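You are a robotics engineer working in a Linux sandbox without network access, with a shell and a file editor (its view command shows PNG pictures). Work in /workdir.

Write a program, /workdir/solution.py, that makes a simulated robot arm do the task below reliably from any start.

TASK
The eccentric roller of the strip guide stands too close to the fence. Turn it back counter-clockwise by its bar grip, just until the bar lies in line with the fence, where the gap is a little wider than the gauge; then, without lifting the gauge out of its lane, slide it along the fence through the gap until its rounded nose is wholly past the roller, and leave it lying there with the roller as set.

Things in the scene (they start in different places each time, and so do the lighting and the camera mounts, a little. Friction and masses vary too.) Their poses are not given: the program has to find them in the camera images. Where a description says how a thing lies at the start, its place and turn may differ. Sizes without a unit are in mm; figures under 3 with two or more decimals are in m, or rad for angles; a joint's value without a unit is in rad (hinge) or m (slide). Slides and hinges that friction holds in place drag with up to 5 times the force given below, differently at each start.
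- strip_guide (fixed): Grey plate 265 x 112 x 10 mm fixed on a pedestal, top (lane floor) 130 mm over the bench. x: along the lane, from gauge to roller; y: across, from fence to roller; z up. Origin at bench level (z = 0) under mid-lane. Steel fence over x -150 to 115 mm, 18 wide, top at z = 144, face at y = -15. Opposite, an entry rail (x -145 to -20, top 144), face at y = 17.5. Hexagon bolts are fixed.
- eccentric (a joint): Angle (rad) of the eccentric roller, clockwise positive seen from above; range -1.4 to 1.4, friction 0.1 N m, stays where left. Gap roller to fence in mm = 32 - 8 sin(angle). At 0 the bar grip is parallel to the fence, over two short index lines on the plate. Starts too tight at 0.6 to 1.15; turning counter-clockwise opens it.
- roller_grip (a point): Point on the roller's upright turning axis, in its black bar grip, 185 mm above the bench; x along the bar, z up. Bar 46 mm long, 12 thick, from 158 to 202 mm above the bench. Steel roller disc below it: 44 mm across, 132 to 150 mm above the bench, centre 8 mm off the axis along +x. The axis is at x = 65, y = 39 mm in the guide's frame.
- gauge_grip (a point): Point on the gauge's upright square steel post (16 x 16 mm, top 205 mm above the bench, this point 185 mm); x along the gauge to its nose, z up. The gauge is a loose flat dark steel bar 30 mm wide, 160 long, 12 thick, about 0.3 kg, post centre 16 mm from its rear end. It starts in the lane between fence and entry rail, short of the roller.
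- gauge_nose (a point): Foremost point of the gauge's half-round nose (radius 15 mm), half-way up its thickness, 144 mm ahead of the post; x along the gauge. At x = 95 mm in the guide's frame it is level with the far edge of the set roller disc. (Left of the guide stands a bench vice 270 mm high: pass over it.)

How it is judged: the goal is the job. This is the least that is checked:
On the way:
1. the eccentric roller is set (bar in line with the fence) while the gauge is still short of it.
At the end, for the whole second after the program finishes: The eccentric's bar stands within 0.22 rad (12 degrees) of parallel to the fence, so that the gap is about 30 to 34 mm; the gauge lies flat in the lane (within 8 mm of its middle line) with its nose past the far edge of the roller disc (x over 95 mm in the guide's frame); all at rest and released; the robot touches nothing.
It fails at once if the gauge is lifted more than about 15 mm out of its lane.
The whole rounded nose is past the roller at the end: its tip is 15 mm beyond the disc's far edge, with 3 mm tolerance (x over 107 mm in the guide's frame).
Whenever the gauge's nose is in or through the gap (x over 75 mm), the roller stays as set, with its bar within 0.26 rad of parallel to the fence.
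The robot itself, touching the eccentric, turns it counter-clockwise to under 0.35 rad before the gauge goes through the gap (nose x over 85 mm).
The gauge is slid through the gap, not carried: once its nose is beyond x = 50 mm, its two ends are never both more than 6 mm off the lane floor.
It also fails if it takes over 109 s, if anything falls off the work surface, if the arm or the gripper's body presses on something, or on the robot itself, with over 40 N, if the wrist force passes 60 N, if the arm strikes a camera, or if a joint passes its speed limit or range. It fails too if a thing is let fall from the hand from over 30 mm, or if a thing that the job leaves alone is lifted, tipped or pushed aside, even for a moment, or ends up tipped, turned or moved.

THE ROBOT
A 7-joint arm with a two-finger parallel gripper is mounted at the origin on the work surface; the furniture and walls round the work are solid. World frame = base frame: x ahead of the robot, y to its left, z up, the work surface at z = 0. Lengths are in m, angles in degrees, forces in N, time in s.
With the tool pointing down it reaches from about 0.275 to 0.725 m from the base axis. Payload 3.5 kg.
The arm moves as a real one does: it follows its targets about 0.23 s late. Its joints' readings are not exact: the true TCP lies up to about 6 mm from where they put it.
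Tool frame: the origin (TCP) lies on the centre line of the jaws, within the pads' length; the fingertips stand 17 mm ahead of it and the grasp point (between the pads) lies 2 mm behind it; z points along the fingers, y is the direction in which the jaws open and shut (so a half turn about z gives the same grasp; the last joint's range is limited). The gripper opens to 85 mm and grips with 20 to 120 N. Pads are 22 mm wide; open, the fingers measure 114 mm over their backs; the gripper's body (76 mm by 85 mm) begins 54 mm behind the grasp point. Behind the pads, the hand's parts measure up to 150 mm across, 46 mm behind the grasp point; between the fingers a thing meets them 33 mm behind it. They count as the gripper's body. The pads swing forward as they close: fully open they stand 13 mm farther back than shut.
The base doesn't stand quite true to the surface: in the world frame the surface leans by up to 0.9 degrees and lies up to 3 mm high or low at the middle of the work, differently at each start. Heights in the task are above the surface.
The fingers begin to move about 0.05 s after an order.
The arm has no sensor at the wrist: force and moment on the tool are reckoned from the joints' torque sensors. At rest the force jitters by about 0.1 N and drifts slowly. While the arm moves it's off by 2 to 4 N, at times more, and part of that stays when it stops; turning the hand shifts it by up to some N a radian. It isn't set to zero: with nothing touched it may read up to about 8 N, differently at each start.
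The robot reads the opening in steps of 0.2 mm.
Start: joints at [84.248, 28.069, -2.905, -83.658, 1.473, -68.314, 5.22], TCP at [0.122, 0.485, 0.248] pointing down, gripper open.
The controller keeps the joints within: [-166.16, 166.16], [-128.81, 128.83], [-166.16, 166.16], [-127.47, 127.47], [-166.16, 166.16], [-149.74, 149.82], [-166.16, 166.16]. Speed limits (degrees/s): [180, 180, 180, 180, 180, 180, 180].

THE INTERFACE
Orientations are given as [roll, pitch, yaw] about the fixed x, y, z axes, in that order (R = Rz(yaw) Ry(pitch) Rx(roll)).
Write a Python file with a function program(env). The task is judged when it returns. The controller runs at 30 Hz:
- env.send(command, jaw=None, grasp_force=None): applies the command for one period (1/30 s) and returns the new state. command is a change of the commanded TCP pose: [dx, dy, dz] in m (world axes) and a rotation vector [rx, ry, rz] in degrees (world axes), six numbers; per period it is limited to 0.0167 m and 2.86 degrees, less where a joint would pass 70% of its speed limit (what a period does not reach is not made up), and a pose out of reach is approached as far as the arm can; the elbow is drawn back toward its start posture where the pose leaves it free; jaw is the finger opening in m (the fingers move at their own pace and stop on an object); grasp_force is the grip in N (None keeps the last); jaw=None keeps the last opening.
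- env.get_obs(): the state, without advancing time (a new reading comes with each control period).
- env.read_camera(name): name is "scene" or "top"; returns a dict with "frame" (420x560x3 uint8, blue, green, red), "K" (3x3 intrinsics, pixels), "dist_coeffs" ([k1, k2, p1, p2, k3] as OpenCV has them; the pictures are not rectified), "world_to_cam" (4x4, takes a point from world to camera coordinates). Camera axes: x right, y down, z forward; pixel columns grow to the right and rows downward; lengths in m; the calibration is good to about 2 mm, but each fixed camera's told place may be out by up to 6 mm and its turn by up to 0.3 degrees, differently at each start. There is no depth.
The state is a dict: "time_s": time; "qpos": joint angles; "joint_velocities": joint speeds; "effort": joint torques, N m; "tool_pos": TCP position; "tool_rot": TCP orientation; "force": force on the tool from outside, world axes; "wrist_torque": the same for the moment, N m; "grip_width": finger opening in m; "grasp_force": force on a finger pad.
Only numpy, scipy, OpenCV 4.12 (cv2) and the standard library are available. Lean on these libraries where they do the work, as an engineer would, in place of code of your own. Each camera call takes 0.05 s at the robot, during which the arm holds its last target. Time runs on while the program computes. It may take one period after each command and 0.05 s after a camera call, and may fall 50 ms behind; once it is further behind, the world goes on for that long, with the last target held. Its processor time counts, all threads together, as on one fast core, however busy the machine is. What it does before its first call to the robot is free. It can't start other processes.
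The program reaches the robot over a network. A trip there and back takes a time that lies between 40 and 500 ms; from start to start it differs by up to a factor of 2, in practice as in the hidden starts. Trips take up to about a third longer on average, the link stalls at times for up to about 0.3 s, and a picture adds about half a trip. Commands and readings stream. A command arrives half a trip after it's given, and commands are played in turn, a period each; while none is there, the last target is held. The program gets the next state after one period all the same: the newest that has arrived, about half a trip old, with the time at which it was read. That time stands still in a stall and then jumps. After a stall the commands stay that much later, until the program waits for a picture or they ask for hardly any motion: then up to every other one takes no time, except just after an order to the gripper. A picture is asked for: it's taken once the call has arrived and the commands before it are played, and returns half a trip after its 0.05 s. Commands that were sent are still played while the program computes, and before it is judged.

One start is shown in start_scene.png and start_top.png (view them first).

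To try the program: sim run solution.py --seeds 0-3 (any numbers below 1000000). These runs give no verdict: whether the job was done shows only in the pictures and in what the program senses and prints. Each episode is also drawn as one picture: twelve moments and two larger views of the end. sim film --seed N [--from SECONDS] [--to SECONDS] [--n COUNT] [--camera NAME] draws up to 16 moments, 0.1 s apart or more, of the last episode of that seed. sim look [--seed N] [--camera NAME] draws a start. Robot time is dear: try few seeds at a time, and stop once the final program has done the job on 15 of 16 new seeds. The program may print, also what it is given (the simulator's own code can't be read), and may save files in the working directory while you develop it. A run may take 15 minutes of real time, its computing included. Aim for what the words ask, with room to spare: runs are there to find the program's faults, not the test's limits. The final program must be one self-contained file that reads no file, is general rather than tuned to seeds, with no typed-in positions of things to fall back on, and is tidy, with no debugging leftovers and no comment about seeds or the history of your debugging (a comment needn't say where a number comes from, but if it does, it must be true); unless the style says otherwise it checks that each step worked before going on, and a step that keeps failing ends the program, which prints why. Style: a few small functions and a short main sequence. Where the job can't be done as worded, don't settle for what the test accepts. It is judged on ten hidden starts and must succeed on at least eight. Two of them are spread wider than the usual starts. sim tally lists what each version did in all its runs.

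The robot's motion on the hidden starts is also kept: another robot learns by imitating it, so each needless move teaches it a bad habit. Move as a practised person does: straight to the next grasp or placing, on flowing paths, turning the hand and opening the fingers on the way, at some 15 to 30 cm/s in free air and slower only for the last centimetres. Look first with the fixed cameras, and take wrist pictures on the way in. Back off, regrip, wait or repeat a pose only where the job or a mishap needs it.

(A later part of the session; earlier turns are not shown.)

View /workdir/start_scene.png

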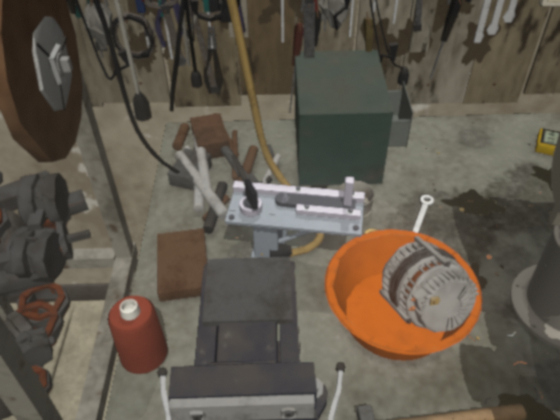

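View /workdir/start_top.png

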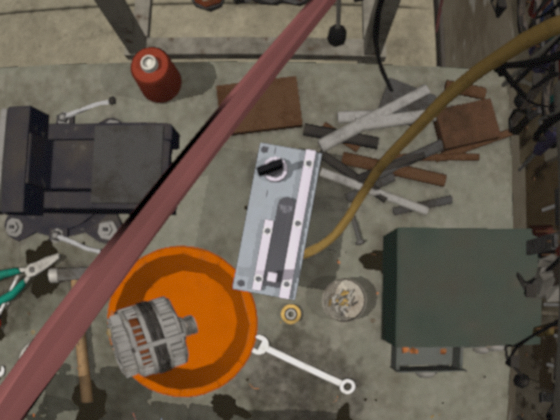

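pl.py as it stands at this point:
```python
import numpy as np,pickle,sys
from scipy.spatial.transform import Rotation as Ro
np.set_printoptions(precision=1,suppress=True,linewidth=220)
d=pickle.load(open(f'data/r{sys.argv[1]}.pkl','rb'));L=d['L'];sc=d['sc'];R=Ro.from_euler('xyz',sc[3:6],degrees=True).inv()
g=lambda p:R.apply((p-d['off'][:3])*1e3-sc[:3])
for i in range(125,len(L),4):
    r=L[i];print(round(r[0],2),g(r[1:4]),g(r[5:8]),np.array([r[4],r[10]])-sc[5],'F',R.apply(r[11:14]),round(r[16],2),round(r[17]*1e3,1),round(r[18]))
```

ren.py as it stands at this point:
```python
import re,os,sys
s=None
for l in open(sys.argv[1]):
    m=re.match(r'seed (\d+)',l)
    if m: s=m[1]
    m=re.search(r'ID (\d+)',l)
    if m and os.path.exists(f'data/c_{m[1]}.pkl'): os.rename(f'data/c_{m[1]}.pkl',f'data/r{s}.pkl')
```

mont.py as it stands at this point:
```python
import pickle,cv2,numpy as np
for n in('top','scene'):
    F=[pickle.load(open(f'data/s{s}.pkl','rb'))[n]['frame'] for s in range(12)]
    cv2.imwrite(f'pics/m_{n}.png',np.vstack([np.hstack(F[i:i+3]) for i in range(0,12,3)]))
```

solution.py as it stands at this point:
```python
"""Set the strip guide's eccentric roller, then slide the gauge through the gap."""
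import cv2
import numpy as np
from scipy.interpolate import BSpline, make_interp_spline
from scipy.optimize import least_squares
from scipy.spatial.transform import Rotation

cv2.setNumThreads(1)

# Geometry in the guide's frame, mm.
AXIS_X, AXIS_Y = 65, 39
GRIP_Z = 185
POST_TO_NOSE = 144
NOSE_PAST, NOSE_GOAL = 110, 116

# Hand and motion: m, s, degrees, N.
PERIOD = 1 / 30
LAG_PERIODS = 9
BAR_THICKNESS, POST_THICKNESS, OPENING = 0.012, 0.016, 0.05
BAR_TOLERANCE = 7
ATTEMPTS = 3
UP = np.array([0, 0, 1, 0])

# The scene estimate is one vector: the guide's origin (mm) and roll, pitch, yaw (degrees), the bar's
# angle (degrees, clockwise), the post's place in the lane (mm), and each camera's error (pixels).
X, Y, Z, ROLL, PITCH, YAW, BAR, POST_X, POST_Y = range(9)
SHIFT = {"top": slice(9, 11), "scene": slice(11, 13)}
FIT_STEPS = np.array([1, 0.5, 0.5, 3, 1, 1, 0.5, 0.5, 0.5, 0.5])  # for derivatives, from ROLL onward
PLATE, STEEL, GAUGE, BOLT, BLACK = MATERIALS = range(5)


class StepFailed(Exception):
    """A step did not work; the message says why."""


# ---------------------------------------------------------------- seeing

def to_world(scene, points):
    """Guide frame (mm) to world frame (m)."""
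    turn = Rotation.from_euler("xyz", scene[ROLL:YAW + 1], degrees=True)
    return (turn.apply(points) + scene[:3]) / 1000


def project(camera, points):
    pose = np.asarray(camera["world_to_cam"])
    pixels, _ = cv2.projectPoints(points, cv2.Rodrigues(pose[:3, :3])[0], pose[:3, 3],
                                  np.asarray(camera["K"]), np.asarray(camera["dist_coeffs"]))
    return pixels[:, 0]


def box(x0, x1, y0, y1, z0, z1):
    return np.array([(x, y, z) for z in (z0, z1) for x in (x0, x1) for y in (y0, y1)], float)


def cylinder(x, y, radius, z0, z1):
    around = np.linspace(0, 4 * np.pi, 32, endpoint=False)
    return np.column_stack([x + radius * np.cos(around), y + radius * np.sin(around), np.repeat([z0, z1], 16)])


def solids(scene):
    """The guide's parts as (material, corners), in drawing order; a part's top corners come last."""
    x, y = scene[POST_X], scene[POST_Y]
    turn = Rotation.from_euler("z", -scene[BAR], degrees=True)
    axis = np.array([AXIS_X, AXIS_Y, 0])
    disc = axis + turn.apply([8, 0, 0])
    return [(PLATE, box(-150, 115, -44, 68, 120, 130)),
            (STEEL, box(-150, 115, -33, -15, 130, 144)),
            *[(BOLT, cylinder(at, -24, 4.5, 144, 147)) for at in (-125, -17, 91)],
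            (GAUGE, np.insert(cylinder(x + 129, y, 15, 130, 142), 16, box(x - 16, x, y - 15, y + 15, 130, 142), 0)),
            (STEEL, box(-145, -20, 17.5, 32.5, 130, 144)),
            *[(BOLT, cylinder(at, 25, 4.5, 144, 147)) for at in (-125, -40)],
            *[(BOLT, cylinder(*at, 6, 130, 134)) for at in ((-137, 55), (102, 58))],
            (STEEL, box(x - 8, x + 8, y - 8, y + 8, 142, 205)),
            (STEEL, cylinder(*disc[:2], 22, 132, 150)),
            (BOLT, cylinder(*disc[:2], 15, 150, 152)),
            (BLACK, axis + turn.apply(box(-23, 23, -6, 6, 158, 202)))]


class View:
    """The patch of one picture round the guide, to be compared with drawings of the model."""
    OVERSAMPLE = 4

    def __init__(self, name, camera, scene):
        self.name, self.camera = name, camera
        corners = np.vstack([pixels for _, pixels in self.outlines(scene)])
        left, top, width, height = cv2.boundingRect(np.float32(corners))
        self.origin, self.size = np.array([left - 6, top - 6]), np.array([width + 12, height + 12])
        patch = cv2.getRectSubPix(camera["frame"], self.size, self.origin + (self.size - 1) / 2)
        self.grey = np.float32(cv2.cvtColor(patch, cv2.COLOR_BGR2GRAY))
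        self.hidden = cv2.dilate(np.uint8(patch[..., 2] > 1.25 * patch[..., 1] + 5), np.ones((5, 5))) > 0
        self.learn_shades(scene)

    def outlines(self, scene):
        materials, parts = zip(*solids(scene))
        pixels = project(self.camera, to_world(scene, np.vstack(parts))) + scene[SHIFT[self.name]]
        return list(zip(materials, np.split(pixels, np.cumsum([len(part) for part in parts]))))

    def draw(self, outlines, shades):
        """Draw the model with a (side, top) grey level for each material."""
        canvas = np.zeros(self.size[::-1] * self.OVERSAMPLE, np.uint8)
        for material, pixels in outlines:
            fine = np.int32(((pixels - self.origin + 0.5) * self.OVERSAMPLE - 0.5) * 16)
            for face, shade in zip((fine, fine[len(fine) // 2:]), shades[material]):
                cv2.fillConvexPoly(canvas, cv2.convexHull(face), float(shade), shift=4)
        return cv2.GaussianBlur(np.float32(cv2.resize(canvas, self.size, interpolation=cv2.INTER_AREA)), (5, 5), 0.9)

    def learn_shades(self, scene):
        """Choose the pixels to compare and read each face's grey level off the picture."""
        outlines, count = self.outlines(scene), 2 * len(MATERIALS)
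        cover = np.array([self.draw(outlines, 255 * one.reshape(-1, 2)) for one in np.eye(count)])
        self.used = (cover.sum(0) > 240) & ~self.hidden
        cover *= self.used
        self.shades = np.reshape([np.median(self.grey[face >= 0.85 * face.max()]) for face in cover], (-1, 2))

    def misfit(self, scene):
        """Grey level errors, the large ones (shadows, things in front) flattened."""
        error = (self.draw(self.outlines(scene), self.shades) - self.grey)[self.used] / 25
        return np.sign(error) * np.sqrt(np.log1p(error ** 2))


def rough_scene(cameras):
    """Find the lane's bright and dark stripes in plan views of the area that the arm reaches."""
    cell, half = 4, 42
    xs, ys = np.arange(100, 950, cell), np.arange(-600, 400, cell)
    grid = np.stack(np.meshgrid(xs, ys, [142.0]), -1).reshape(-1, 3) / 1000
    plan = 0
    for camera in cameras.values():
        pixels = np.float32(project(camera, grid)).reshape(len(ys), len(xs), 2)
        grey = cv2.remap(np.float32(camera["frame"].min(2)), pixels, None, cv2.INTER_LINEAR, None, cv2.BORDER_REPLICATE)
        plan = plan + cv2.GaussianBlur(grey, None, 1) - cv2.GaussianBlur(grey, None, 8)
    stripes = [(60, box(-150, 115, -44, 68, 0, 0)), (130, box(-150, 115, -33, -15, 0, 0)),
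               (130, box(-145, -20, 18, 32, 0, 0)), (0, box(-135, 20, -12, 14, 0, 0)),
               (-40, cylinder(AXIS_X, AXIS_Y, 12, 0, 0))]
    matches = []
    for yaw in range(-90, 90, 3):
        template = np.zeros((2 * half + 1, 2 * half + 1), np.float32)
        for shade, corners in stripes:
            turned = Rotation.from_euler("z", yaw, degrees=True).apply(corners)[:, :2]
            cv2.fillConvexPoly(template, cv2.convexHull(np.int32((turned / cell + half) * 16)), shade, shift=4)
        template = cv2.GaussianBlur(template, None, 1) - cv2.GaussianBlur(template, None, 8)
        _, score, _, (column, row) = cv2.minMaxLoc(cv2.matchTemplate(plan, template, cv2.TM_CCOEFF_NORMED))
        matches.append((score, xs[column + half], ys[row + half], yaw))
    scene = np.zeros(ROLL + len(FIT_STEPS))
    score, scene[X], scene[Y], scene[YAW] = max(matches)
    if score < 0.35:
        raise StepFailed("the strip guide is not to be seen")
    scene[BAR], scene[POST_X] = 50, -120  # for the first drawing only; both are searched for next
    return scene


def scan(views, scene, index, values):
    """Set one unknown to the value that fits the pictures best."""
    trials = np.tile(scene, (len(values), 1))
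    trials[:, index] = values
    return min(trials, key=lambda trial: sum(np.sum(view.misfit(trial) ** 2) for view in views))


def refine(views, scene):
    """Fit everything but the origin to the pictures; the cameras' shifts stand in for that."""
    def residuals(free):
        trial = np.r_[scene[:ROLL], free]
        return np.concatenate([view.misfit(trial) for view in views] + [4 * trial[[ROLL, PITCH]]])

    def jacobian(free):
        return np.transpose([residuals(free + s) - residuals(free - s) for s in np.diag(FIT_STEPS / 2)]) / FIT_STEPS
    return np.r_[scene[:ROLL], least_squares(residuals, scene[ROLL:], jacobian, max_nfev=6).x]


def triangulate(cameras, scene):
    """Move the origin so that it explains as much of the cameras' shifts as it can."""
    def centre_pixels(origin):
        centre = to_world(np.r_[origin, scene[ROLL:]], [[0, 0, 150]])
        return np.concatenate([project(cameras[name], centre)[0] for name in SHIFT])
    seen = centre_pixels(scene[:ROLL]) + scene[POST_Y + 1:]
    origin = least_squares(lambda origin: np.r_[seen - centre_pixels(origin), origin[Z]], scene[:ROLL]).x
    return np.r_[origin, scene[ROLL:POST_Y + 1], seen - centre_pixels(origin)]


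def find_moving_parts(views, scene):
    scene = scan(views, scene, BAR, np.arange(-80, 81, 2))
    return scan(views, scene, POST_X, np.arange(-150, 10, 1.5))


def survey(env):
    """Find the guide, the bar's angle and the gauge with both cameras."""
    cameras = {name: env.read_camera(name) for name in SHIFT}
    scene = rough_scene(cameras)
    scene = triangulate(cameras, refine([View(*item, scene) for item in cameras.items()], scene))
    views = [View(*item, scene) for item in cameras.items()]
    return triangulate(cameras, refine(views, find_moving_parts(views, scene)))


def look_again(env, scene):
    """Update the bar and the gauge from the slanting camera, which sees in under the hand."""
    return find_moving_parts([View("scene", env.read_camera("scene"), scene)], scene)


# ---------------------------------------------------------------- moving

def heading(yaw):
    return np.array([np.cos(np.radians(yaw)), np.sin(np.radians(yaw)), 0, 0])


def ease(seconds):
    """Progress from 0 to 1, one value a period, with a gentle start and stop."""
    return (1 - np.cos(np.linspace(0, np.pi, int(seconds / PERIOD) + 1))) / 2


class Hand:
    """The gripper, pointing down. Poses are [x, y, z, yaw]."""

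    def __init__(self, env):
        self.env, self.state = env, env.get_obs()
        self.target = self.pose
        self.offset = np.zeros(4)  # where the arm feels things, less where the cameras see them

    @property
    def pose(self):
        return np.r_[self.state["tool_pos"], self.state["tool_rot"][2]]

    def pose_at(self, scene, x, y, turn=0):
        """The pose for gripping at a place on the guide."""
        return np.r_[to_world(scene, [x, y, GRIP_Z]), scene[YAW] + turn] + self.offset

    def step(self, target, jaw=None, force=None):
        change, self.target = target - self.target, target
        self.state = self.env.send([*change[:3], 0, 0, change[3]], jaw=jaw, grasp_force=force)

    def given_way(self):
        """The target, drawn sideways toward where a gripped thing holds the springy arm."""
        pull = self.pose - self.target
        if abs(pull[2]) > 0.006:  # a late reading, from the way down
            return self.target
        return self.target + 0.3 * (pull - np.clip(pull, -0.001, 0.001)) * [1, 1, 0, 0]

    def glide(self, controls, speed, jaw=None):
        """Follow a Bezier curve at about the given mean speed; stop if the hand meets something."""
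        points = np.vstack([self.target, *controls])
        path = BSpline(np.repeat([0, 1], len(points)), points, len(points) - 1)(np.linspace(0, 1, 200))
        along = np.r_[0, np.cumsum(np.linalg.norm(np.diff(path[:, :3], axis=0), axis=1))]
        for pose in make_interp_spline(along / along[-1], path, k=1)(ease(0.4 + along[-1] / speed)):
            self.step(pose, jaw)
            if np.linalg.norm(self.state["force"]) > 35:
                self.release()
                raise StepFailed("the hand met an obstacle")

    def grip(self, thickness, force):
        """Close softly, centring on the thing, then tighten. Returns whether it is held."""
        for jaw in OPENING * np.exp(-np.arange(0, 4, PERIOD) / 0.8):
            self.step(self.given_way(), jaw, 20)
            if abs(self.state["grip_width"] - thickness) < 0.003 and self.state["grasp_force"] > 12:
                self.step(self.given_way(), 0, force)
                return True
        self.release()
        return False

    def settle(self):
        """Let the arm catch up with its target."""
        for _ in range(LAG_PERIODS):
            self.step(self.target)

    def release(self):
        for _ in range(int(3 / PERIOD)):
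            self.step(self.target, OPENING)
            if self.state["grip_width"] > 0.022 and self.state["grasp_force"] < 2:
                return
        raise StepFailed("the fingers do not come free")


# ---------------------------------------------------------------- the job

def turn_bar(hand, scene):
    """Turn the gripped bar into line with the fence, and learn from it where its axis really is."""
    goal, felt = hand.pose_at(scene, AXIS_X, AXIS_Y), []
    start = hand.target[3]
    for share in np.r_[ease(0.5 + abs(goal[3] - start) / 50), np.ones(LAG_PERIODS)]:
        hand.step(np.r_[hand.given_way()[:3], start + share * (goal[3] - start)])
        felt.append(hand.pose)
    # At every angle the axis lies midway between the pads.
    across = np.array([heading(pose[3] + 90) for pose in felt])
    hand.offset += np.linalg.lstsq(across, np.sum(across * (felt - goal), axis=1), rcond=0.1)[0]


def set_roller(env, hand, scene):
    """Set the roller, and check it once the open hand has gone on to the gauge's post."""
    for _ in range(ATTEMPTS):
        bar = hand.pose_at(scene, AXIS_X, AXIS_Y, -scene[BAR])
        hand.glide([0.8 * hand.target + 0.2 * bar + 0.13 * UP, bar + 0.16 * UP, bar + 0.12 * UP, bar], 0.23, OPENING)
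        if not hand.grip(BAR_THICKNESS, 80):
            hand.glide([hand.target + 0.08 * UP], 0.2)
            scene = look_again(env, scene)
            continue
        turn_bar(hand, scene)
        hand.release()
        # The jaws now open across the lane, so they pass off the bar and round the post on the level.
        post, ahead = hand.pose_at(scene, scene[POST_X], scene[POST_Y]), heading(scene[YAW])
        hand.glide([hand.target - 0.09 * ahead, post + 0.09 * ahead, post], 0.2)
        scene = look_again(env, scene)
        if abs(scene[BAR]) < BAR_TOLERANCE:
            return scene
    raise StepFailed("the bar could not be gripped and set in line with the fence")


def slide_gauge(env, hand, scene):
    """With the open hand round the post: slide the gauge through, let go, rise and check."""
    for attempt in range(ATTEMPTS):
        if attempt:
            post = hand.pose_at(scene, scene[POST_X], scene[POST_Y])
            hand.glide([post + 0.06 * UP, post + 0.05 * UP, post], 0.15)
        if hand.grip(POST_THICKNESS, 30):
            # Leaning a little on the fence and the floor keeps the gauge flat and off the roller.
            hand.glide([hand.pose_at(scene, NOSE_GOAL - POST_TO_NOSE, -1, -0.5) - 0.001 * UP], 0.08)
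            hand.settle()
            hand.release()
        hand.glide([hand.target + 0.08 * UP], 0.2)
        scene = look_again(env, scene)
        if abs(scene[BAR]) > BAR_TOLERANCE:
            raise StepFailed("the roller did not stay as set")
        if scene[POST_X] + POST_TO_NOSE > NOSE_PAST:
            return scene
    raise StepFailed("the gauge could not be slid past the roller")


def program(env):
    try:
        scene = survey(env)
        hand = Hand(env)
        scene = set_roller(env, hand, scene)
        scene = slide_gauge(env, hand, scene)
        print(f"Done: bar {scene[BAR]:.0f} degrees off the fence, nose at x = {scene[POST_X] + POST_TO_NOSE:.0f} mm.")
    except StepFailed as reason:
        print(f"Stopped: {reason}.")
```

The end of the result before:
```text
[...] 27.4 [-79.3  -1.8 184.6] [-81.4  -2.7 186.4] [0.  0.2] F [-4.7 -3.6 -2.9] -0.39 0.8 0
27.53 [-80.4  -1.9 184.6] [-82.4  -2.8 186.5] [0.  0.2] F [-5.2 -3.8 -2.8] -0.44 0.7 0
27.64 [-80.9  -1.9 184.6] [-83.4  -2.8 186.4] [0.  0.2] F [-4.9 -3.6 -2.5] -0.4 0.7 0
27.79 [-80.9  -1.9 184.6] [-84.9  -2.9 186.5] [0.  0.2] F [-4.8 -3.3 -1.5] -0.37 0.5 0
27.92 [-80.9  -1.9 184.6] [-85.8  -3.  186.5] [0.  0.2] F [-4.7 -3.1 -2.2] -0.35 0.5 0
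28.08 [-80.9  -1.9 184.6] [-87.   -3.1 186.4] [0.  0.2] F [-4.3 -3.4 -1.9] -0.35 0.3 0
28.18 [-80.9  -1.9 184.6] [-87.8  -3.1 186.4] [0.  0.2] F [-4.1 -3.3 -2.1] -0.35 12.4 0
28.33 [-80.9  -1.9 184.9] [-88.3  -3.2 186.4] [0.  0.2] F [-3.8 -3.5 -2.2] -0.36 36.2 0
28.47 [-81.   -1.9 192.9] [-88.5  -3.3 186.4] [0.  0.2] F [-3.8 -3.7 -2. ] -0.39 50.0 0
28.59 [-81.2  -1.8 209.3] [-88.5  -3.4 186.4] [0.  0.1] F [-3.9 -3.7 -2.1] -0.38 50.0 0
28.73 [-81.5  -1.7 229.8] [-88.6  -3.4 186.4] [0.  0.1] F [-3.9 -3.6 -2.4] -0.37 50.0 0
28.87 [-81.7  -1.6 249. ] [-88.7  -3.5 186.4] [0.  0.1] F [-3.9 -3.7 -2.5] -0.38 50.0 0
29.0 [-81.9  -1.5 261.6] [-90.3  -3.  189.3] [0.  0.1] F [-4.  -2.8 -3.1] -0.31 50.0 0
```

```bash
cd /workdir; cat > chk.py <<'E'
import pickle,cv2,sys,numpy as np,solution as V
np.set_printoptions(precision=1,suppress=True,linewidth=200)
T=[]
for s in sys.argv[1:]:
    d=pickle.load(open(f'data/r{s}.pkl','rb'));sc=d['sc']
    for c in d['C'][1:]:
        p=V.project(c,V.to_world(sc,[[-15,10,160]]))[0]
        t=cv2.resize(cv2.getRectSubPix(c['frame'],(170,130),tuple(p)),None,fx=2.8,fy=2.8,interpolation=2);cv2.putText(t,s,(5,25),0,1,(0,255,255),2);T.append(t)
while len(T)%4:T.append(T[0]*0)
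cv2.imwrite('pics/chk.png',np.vstack([np.hstack(T[i:i+4]) for i in range(0,len(T),4)]))
E
python3 chk.py 0 1; python3 pl.py 0 | head -45
```

View /workdir/pics/chk.png

View /workdir/pics/film_17_1.png

```text
6.05 [ 61.6  42.4 200.3] [ 21.1  75.6 287. ] [-54.1 -45.7] F [ 6.6 -8.5 -5.8] -0.46 50.0 0
6.18 [ 61.7  42.3 191.2] [ 37.4  61.6 272.3] [-54.1 -49.2] F [ 8.1 -8.9 -5. ] -0.49 50.0 0
6.32 [ 61.8  42.3 186.1] [ 49.4  50.7 252.6] [-54.1 -51.9] F [ 6.6 -9.  -5.1] -0.46 50.0 0
6.42 [ 61.8  42.3 185. ] [ 56.1  47.1 239.9] [-54.1 -53. ] F [  6.4 -10.5  -5.3] -0.55 50.0 0
6.58 [ 61.8  42.3 185. ] [ 60.7  44.7 220.3] [-54.1 -53.8] F [ 6.4 -9.2 -5.5] -0.51 50.0 0
6.72 [ 61.8  42.3 185. ] [ 61.8  43.9 207.1] [-54.1 -54. ] F [ 6.6 -8.7 -6. ] -0.47 50.0 0
6.85 [ 61.8  42.3 185. ] [ 62.4  43.5 197.9] [-54.1 -54.1] F [ 6.  -9.3 -6.6] -0.49 50.0 0
6.99 [ 61.8  42.3 185. ] [ 62.5  43.1 191.2] [-54.1 -54.1] F [ 5.8 -9.5 -5.8] -0.51 48.1 0
7.12 [ 61.8  42.3 185. ] [ 62.3  43.1 188.3] [-54.1 -54.1] F [ 5.7 -9.6 -5.9] -0.5 41.0 0
7.2 [ 61.8  42.3 185. ] [ 62.7  42.9 188.8] [-54.1 -54.1] F [ 5.9 -9.1 -6. ] -0.49 36.9 0
7.39 [ 62.   42.3 185. ] [ 62.9  42.9 189.2] [-54.1 -54.1] F [ 6.4 -9.5 -6.4] -0.52 29.2 0
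7.52 [ 62.   42.3 185. ] [ 62.8  42.9 189.1] [-54.1 -54.1] F [ 6.7 -9.5 -6.5] -0.52 24.9 0
7.62 [ 62.   42.3 185. ] [ 62.8  42.9 189.1] [-54.1 -54.1] F [ 6.7 -9.4 -6.6] -0.51 21.9 0
7.77 [ 62.   42.3 185. ] [ 62.8  42.9 189.1] [-54.1 -54.1] F [ 6.8 -9.4 -6.6] -0.52 18.1 0
7.87 [ 62.   42.3 185. ] [ 62.8  42.9 189.1] [-54.1 -54.1] F [ 6.8 -9.4 -6.6] -0.53 15.9 0
8.06 [ 62.   42.3 185. ] [ 62.3  42.5 189.1] [-54.1 -54.1] F [ 3.7 -9.9 -5.5] -0.39 12.8 8
8.18 [ 62.   42.3 185. ] [ 62.3  42.5 189.2] [-54.  -54.1] F [  1.8 -10.5  -4.1] -0.18 12.4 20
8.32 [ 62.   42.3 185. ] [ 62.3  42.5 189.2] [-52.6 -54.1] F [  1.6 -10.6  -4. ] -0.18 12.4 20
8.44 [ 62.   42.3 185. ] [ 62.3  42.5 189.2] [-49.3 -54.1] F [  1.4 -10.6  -4.1] -0.2 12.4 20
8.58 [ 62.   42.3 185. ] [ 62.4  42.5 189.3] [-44.5 -54. ] F [  1.1 -10.6  -2.4] -0.12 11.1 83
8.72 [ 62.   42.3 185. ] [ 62.4  42.5 189.3] [-38.4 -54. ] F [  0.3 -10.8  -3.8] -0.15 11.1 83
8.84 [ 62.   42.3 185. ] [ 62.4  42.5 189.3] [-31.5 -53.9] F [  0.3 -10.5  -3.7] -0.3 11.1 82
8.97 [ 62.   42.3 185. ] [ 62.4  42.4 189.3] [-24.3 -52.9] F [ -0.1 -10.5  -3.4] -1.07 11.1 80
9.12 [ 62.   42.3 185. ] [ 62.2  42.3 189.3] [-17.3 -49.5] F [ -1.  -11.2  -3.5] -1.1 11.1 80
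9.24 [ 62.   42.3 185. ] [ 62.   42.  189.3] [-11.  -45.3] F [ -1.6 -10.4  -2.5] -1.08 11.1 80
9.34 [ 62.   42.3 185. ] [ 61.8  41.8 189.3] [ -5.8 -41.1] F [-0.6 -9.3 -2.7] -1.07 11.1 80
9.52 [ 62.   42.3 185. ] [ 61.5  41.3 189.3] [ -2.1 -32.6] F [ -1.8 -10.4  -4.4] -1.12 11.1 80
9.63 [ 62.   42.3 185. ] [ 61.2  40.9 189.2] [ -0.2 -26.6] F [ -3.4 -10.4  -3.9] -1.07 11.1 79
9.78 [ 61.9  41.9 185. ] [ 61.   40.3 189.2] [ -0.  -18.9] F [ -3.1 -11.5  -4.2] -1.11 11.1 79
9.92 [ 61.8  41.5 185. ] [ 60.9  39.9 189.2] [ -0.  -12.7] F [ -3.  -10.8  -2.5] -1.08 11.1 79
10.06 [ 61.7  41.1 185. ] [ 60.8  39.5 189.2] [-0.  -7.3] F [ -3.8 -10.   -4.6] -1.01 11.1 79
10.16 [ 61.7  41.1 185. ] [ 60.8  39.3 189.2] [-0.  -4.5] F [-2.8 -9.3 -4.5] -1.02 11.1 79
10.31 [ 61.7  41.1 185. ] [ 60.7  39.1 189.2] [-0. -2.] F [ -2.3 -10.4  -5.1] -1.05 11.1 80
10.46 [ 61.7  41.1 185. ] [ 60.7  39.  189.2] [-0. -1.] F [-2.6 -9.  -4.9] -1.02 11.1 80
10.58 [ 61.7  41.1 185. ] [ 62.8  40.4 189.1] [-0.  -0.4] F [12.4 -3.1 -5.3] -0.48 18.3 0
10.72 [ 60.5  41.1 184.9] [ 63.   40.6 189.2] [ 0.  -0.2] F [10.6 -3.7 -5. ] -0.52 39.3 0
10.84 [ 51.3  40.9 184.8] [ 62.9  42.  189.4] [-0.  -0.1] F [10.1 -3.  -4.5] -0.5 50.0 0
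10.98 [ 33.9  39.6 184.7] [ 62.9  41.5 189.9] [-0.  -0.1] F [10.2 -3.2 -5.6] -0.5 50.0 0
11.12 [ 10.5  35.  184.6] [ 63.   41.8 190.2] [-0.  -0.1] F [10.  -3.4 -6. ] -0.5 50.0 0
11.24 [-15.6  25.2 184.8] [ 62.8  41.9 189.5] [ 0.  -0.1] F [ 9.8 -3.6 -6.5] -0.5 50.0 0
11.31 [-41.8  12.7 185.2] [ 62.4  41.9 189.5] [-0.  -0.1] F [ 9.9 -3.5 -6. ] -0.48 50.0 0
11.52 [-67.5   4.2 185.3] [ 50.   41.7 187.3] [-0. -0.] F [10.9 -2.4 -6.2] -0.51 50.0 0
11.63 [-89.7   0.7 185.2] [ 37.4  40.6 188. ] [-0.  0.] F [10.6 -3.  -5.5] -0.5 50.0 0
11.78 [-105.2   -0.2  185.1] [ 14.9  36.1 188.6] [-0.   0.1] F [11.3 -2.3 -6.5] -0.54 50.0 0
11.9 [-112.1   -0.3  185. ] [ -8.   28.  189.4] [0.  0.2] F [12.5 -2.6 -6.5] -0.61 50.0 0
```

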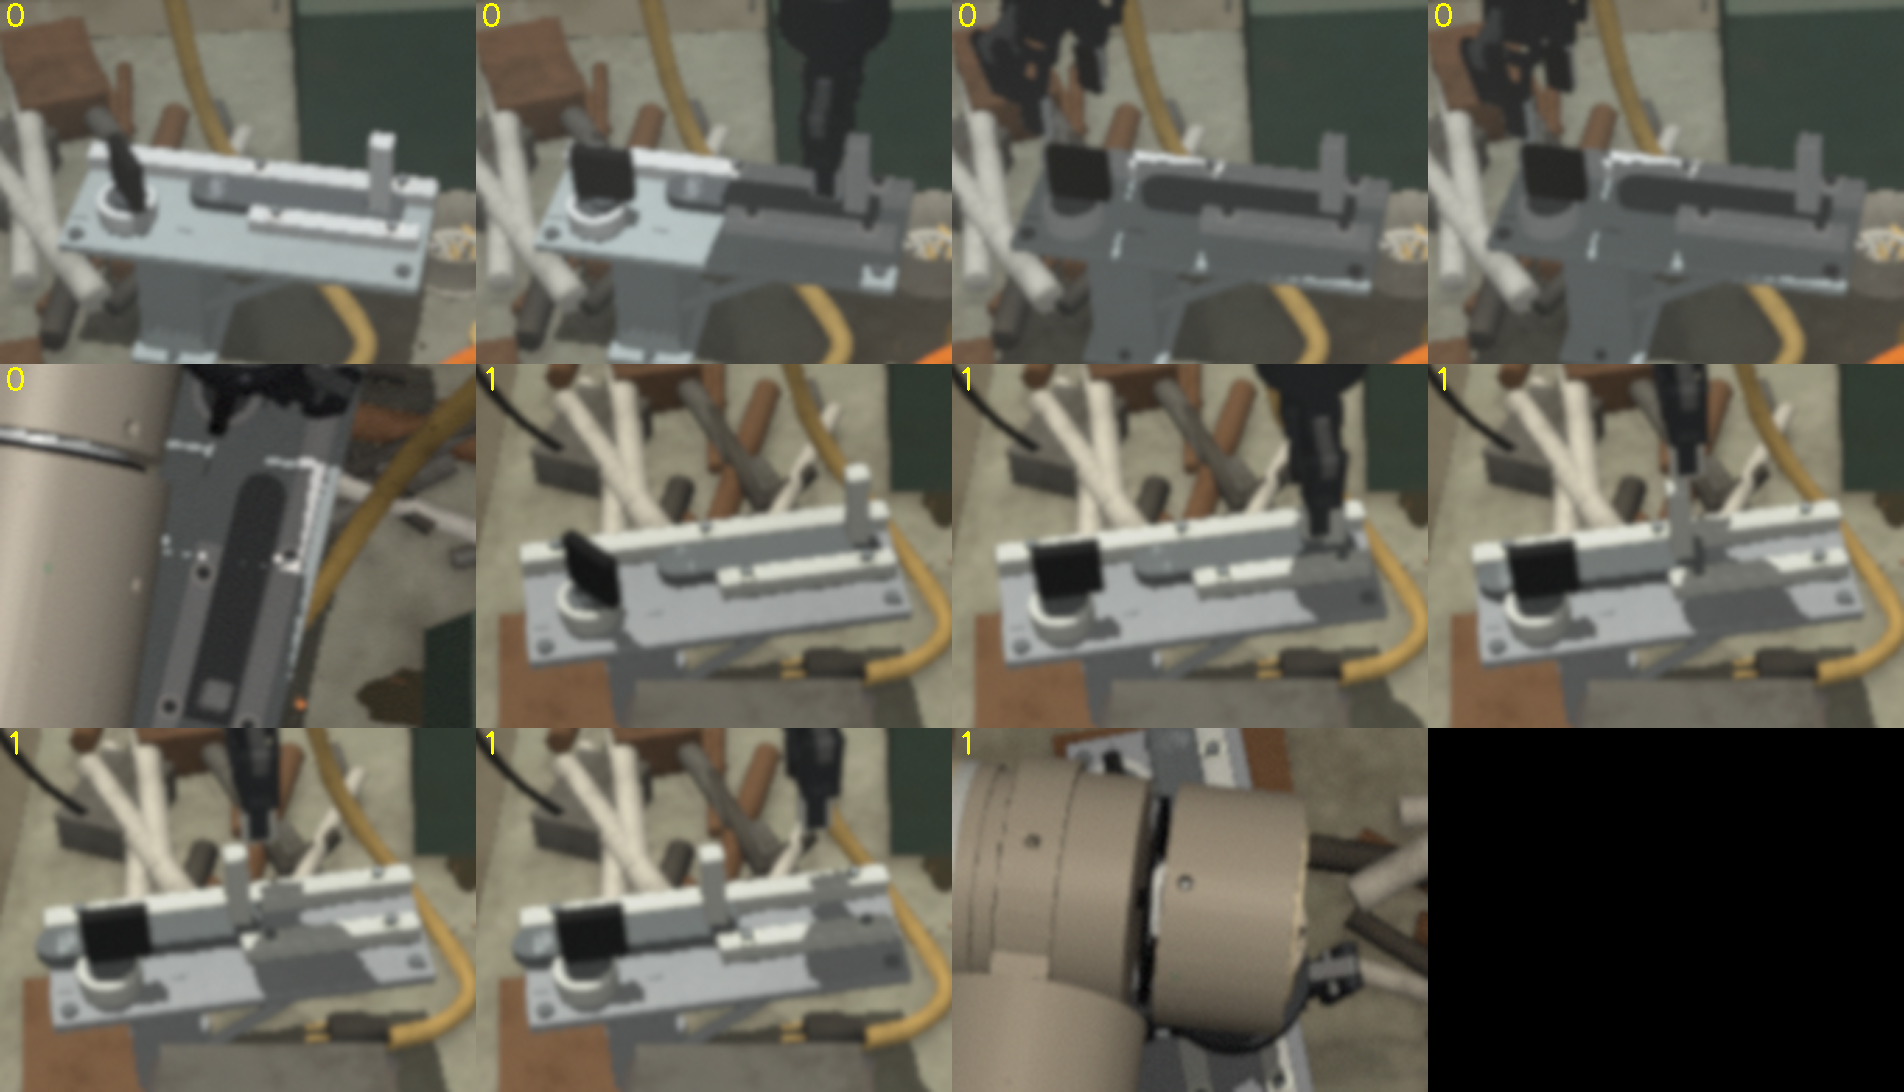

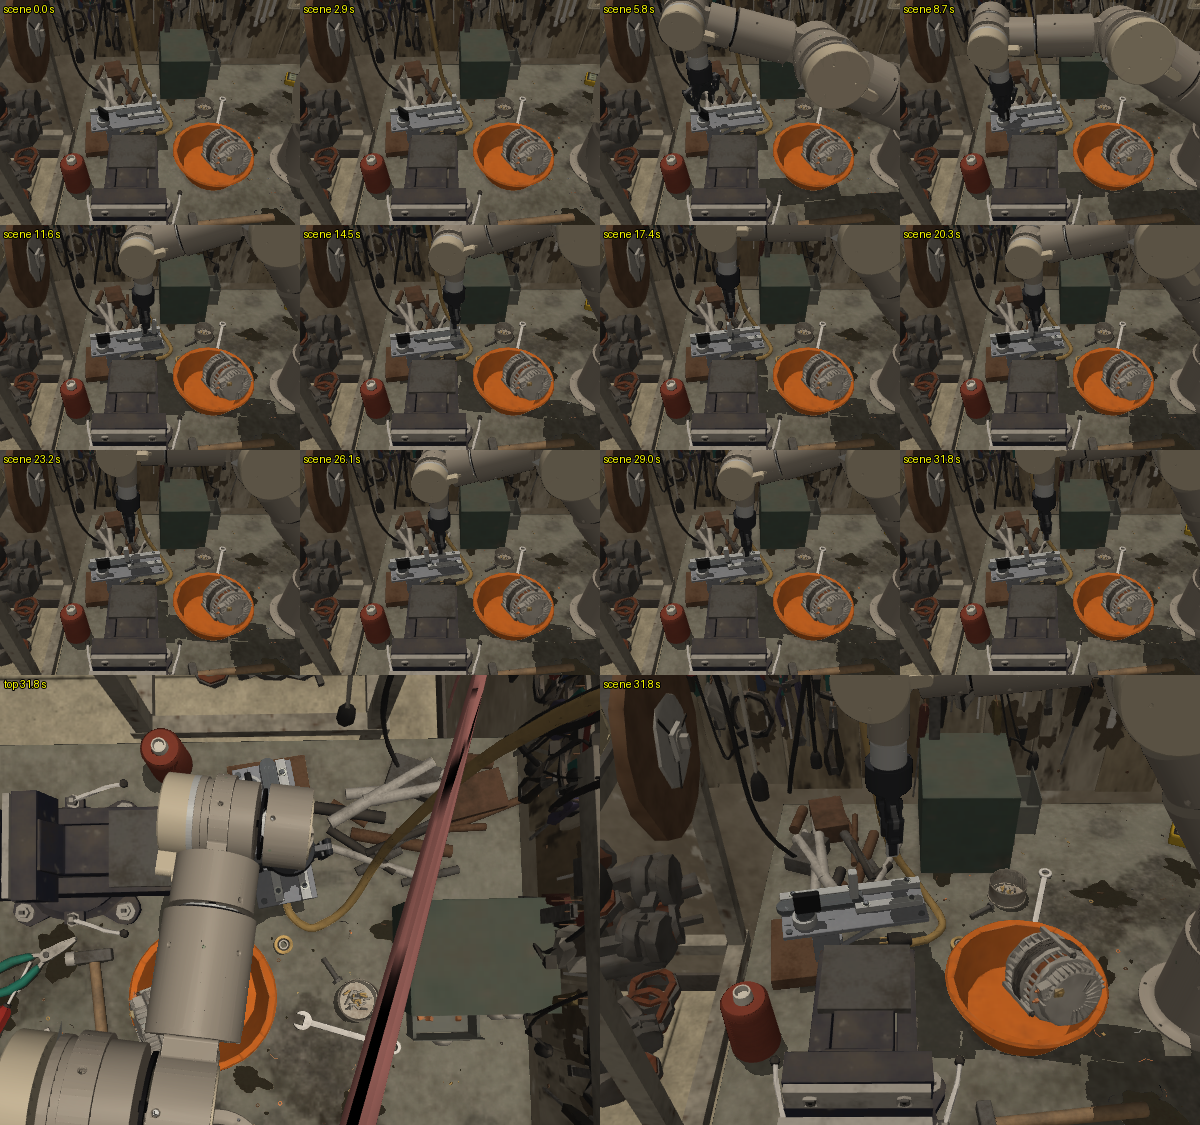

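```bash
cd /workdir; python3 - <<'E'
s=open('solution.py').read()
def cut(a,b,new):
    global s
    i=s.index(a);j=s.index(b,i) if b else len(s);s=s[:i]+new+s[j:]
s=s.replace("class View:",'''def edges(grey):
    """Edge directions, of much the same strength in light and in shadow."""
    slope = np.array(np.gradient(np.log(grey + 10)))
    return slope / np.sqrt(np.sum(slope ** 2, axis=0) + 0.04 ** 2)


class View:''')
s=s.replace('''np.log1p(error ** 2))
''','''np.log1p(error ** 2))

    def edge_misfit(self, scene):
        """How badly the model's edges match the picture's."""
        drawn = edges(self.draw(self.outlines(scene), USUAL_SHADES))
        return np.sum((drawn - self.edges)[:, self.used] ** 2)
''')
s=s.replace("        self.hidden =","        self.edges = edges(self.grey)\n        # A red cable may hang in front of the guide.\n        self.hidden =")
s=s.replace("MATERIALS = range(5)\n","MATERIALS = range(5)\nUSUAL_SHADES = [(110, 160), (140, 215), (70, 100), (80, 100), (25, 30)]\n")
s=s.replace("sum(np.sum(view.misfit(trial) ** 2) for view in views)","sum(view.edge_misfit(trial) for view in views)")
s=s.replace("110, 116","110, 118").replace("LAG_PERIODS = 9","LAG_PERIODS = 10")
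cut("    def given_way","    def glide","")
s=s.replace('''        for pose in make_interp''','''        force = self.state["force"]
        for pose in make_interp''').replace('norm(self.state["force"]) > 35','norm(self.state["force"] - force) > 35')
cut("    def grip(",None,'''    def holds(self, thickness):
        return abs(self.state["grip_width"] - thickness) < 0.003 and self.state["grasp_force"] > 12

    def grip(self, thickness, force):
        """Close softly, going along where a pad's touch pulls the springy arm. Returns whether it holds."""
        for jaw in OPENING * np.exp(-np.arange(0, 4, PERIOD) / 0.8):
            pull = (self.pose - self.target) * [1, 1, 0, 0] * (self.state["grasp_force"] > 1)
            self.step(self.target + 0.3 * pull, jaw, 20 if jaw > thickness / 2 else force)
            if self.holds(thickness):
                self.step(self.target, 0, force)
                return True
        return False

    def settle(self):
        """Let the arm catch up with its target."""
        for _ in range(LAG_PERIODS):
            self.step(self.target)

    def release(self, thickness):
        """Open the fingers. Returns the pose at which the thing was let go, or None if it was not held."""
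        last_held = None
        for _ in range(int(3 / PERIOD)):
            if self.holds(thickness):
                last_held = self.pose
            elif self.state["grip_width"] > thickness + 0.005 and self.state["grasp_force"] < 1:
                return last_held
            self.step(self.target, OPENING)
        raise StepFailed("the fingers do not come free")

    def rise(self):
        self.glide([self.target + 0.08 * UP], 0.2)


# ---------------------------------------------------------------- the job

def felt_circle(poses):
    """Centre and signed radius of the circle on which the bar, gripped off its axis, leads the hand."""
    rows = [np.c_[np.eye(2), heading(pose[3])[:2]] for pose in poses]
    places = [pose[:2] for pose in poses]
    # The last row holds the radius near zero until the hand has turned enough to tell.
    fit = np.linalg.lstsq(np.vstack(rows + [[0, 0, 0.15]]), np.hstack(places + [0]), rcond=None)[0]
    return fit[:2], fit[2]


def turn_bar(hand, scene):
    """Turn the gripped bar into line with the fence, and learn from it where its axis really is."""
    start, felt = hand.target[3], []
    for share in np.r_[ease(0.5 + abs(scene[YAW] - start) / 50), np.ones(LAG_PERIODS)]:
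        felt.append(hand.pose)
        centre, radius = felt_circle(felt)
        yaw = start + share * (scene[YAW] - start)
        hand.step(np.r_[0.75 * hand.target[:2] + 0.25 * (centre + radius * heading(yaw)[:2]), yaw])
    hand.offset[:2] += centre - hand.pose_at(scene, AXIS_X, AXIS_Y)[:2]


def set_roller(env, hand, scene):
    """Arch over the vice to the bar and set it; ends with the open hand round the bar."""
    for _ in range(ATTEMPTS):
        bar = hand.pose_at(scene, AXIS_X, AXIS_Y, -scene[BAR])
        hand.glide([0.8 * hand.target + 0.2 * bar + 0.13 * UP, bar + 0.16 * UP, bar + 0.12 * UP, bar], 0.23, OPENING)
        if hand.grip(BAR_THICKNESS, 80):
            turn_bar(hand, scene)
        left_at = hand.release(BAR_THICKNESS)
        if left_at is not None and abs(left_at[3] - scene[YAW]) < BAR_TOLERANCE / 2:
            return
        hand.rise()
        scene = look_again(env, scene)
    raise StepFailed("the bar could not be gripped and set in line with the fence")


def slide_gauge(env, hand, scene):
    """Go from the bar to the gauge's post, slide the gauge through the gap, let go and rise."""
    post, ahead = hand.pose_at(scene, scene[POST_X], scene[POST_Y]), heading(scene[YAW])
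    # The jaws open across the lane, so they pass off the bar and round the post on the level.
    hand.glide([hand.target - 0.09 * ahead, post + 0.09 * ahead, post], 0.2)
    for _ in range(ATTEMPTS):
        held, taken_at = hand.grip(POST_THICKNESS, 25), hand.pose
        if held:
            # Leaning a little on the fence and the floor keeps the gauge flat and off the roller.
            hand.glide([hand.pose_at(scene, NOSE_GOAL - POST_TO_NOSE, -1, -0.5) - 0.0005 * UP], 0.08)
            hand.settle()
        left_at = hand.release(POST_THICKNESS)
        hand.rise()
        if left_at is not None and scene[POST_X] + POST_TO_NOSE + 1000 * (left_at - taken_at) @ ahead > NOSE_PAST:
            return
        scene = look_again(env, scene)
        post = hand.pose_at(scene, scene[POST_X], scene[POST_Y])
        hand.glide([post + 0.08 * UP, post + 0.06 * UP, post], 0.15)
    raise StepFailed("the gauge could not be slid past the roller")


def check_result(env, scene):
    scene = look_again(env, scene)
    nose = scene[POST_X] + POST_TO_NOSE
    seen = f"the camera shows the bar {scene[BAR]:.0f} degrees off the fence and the nose at x = {nose:.0f} mm"
    if abs(scene[BAR]) > BAR_TOLERANCE or nose < NOSE_PAST:
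        raise StepFailed(seen)
    print(f"Done: {seen}.")


def program(env):
    try:
        scene = survey(env)
        hand = Hand(env)
        set_roller(env, hand, scene)
        slide_gauge(env, hand, scene)
        check_result(env, scene)
    except StepFailed as reason:
        print(f"Stopped: {reason}.")
''')
s=s.replace('''                self.release()
                raise StepFailed("the hand met''','''                raise StepFailed("the hand met''').replace("BAR_TOLERANCE = 7","BAR_TOLERANCE = 9")
open('solution.py','w').write(s)
E
cat > tv2.py <<'E'
import pickle,numpy as np,time,solution as V
np.set_printoptions(precision=1,suppress=True,linewidth=200)
class E:
    def __init__(s,d):s.d=d
    def read_camera(s,n):return s.d[n]
for s in range(14):
    e=E(pickle.load(open(f'data/s{s}.pkl','rb')));t=time.process_time();sc=V.survey(e);print(s,sc[:9],round(time.process_time()-t,2),V.look_again(e,sc)[6:8])
for s in (0,1):
    d=pickle.load(open(f'data/r{s}.pkl','rb'))
    for c in d['C'][1:-1]:print(s,V.look_again(E({'scene':c}),d['sc'])[6:8])
E
OMP_NUM_THREADS=1 python3 tv2.py
```

```text
0 [ 555.9 -240.7    0.2    0.1    0.7  -14.4   53.5 -112.4   -0.3] 1.3 [  56.  -112.5]
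1 [ 652.6 -131.4   -0.3    0.5    0.6   10.1   55.9 -122.4    0.9] 1.4 [  58.  -121.5]
2 [ 576.3 -121.9   -1.     0.7    0.   -12.3   46.1 -116.3    0.3] 1.31 [  44.  -115.5]
3 [ 614.2 -190.7   -0.5   -0.2   -0.7    0.5   60.3 -126.9   -0. ] 1.4 [  62.  -127.5]
4 [ 586.7 -197.     0.5   -0.6    0.9  -12.5   63.2 -116.5    0.7] 1.38 [  62. -117.]
5 [ 577.9 -171.1   -0.     0.4    0.4   -7.2   41.2 -127.6   -0. ] 1.19 [  44. -129.]
6 [ 540.7 -168.6   -0.    -0.5    0.6   -4.6   58.9 -110.2   -0.1] 1.36 [  60.  -109.5]
7 [ 556.6 -132.6   -0.2    0.2   -0.3   -8.6   61.8 -123.3    0.1] 1.28 [  62. -123.]
8 [ 634.3 -129.3   -0.2   -0.5    0.4    5.7   39.5 -111.7    0.1] 1.09 [  44.  -112.5]
9 [ 637.3 -102.4   -0.5   -0.2    0.9    5.4   39.3 -114.6    0.3] 1.19 [  44. -114.]
10 [ 620.5 -100.2   -0.1    0.1    0.4  -10.5   51.6 -118.6    0.4] 1.37 [  52.  -118.5]
11 [ 617.1 -161.7   -0.2   -0.1   -0.3  -13.7   64.6 -124.4    0.4] 1.48 [  62. -126.]
12 [ 636.8 -155.2    0.5   -0.5   -0.7   -9.9   64.8 -121.8    0.4] 1.38 [  64.  -121.5]
13 [ 606.4 -200.7    0.2   -0.     0.5   -7.8   65.1 -127.4    0. ] 1.35 [  66.  -127.5]
0 [  56.  -112.5]
0 [   2.  -112.5]
0 [ -24.  -112.5]
0 [ -24.  -112.5]
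1 [  58.  -121.5]
1 [  -2.  -121.5]
1 [ -4.  -31.5]
1 [ -2.  -19.5]
1 [ -2.  -19.5]
```

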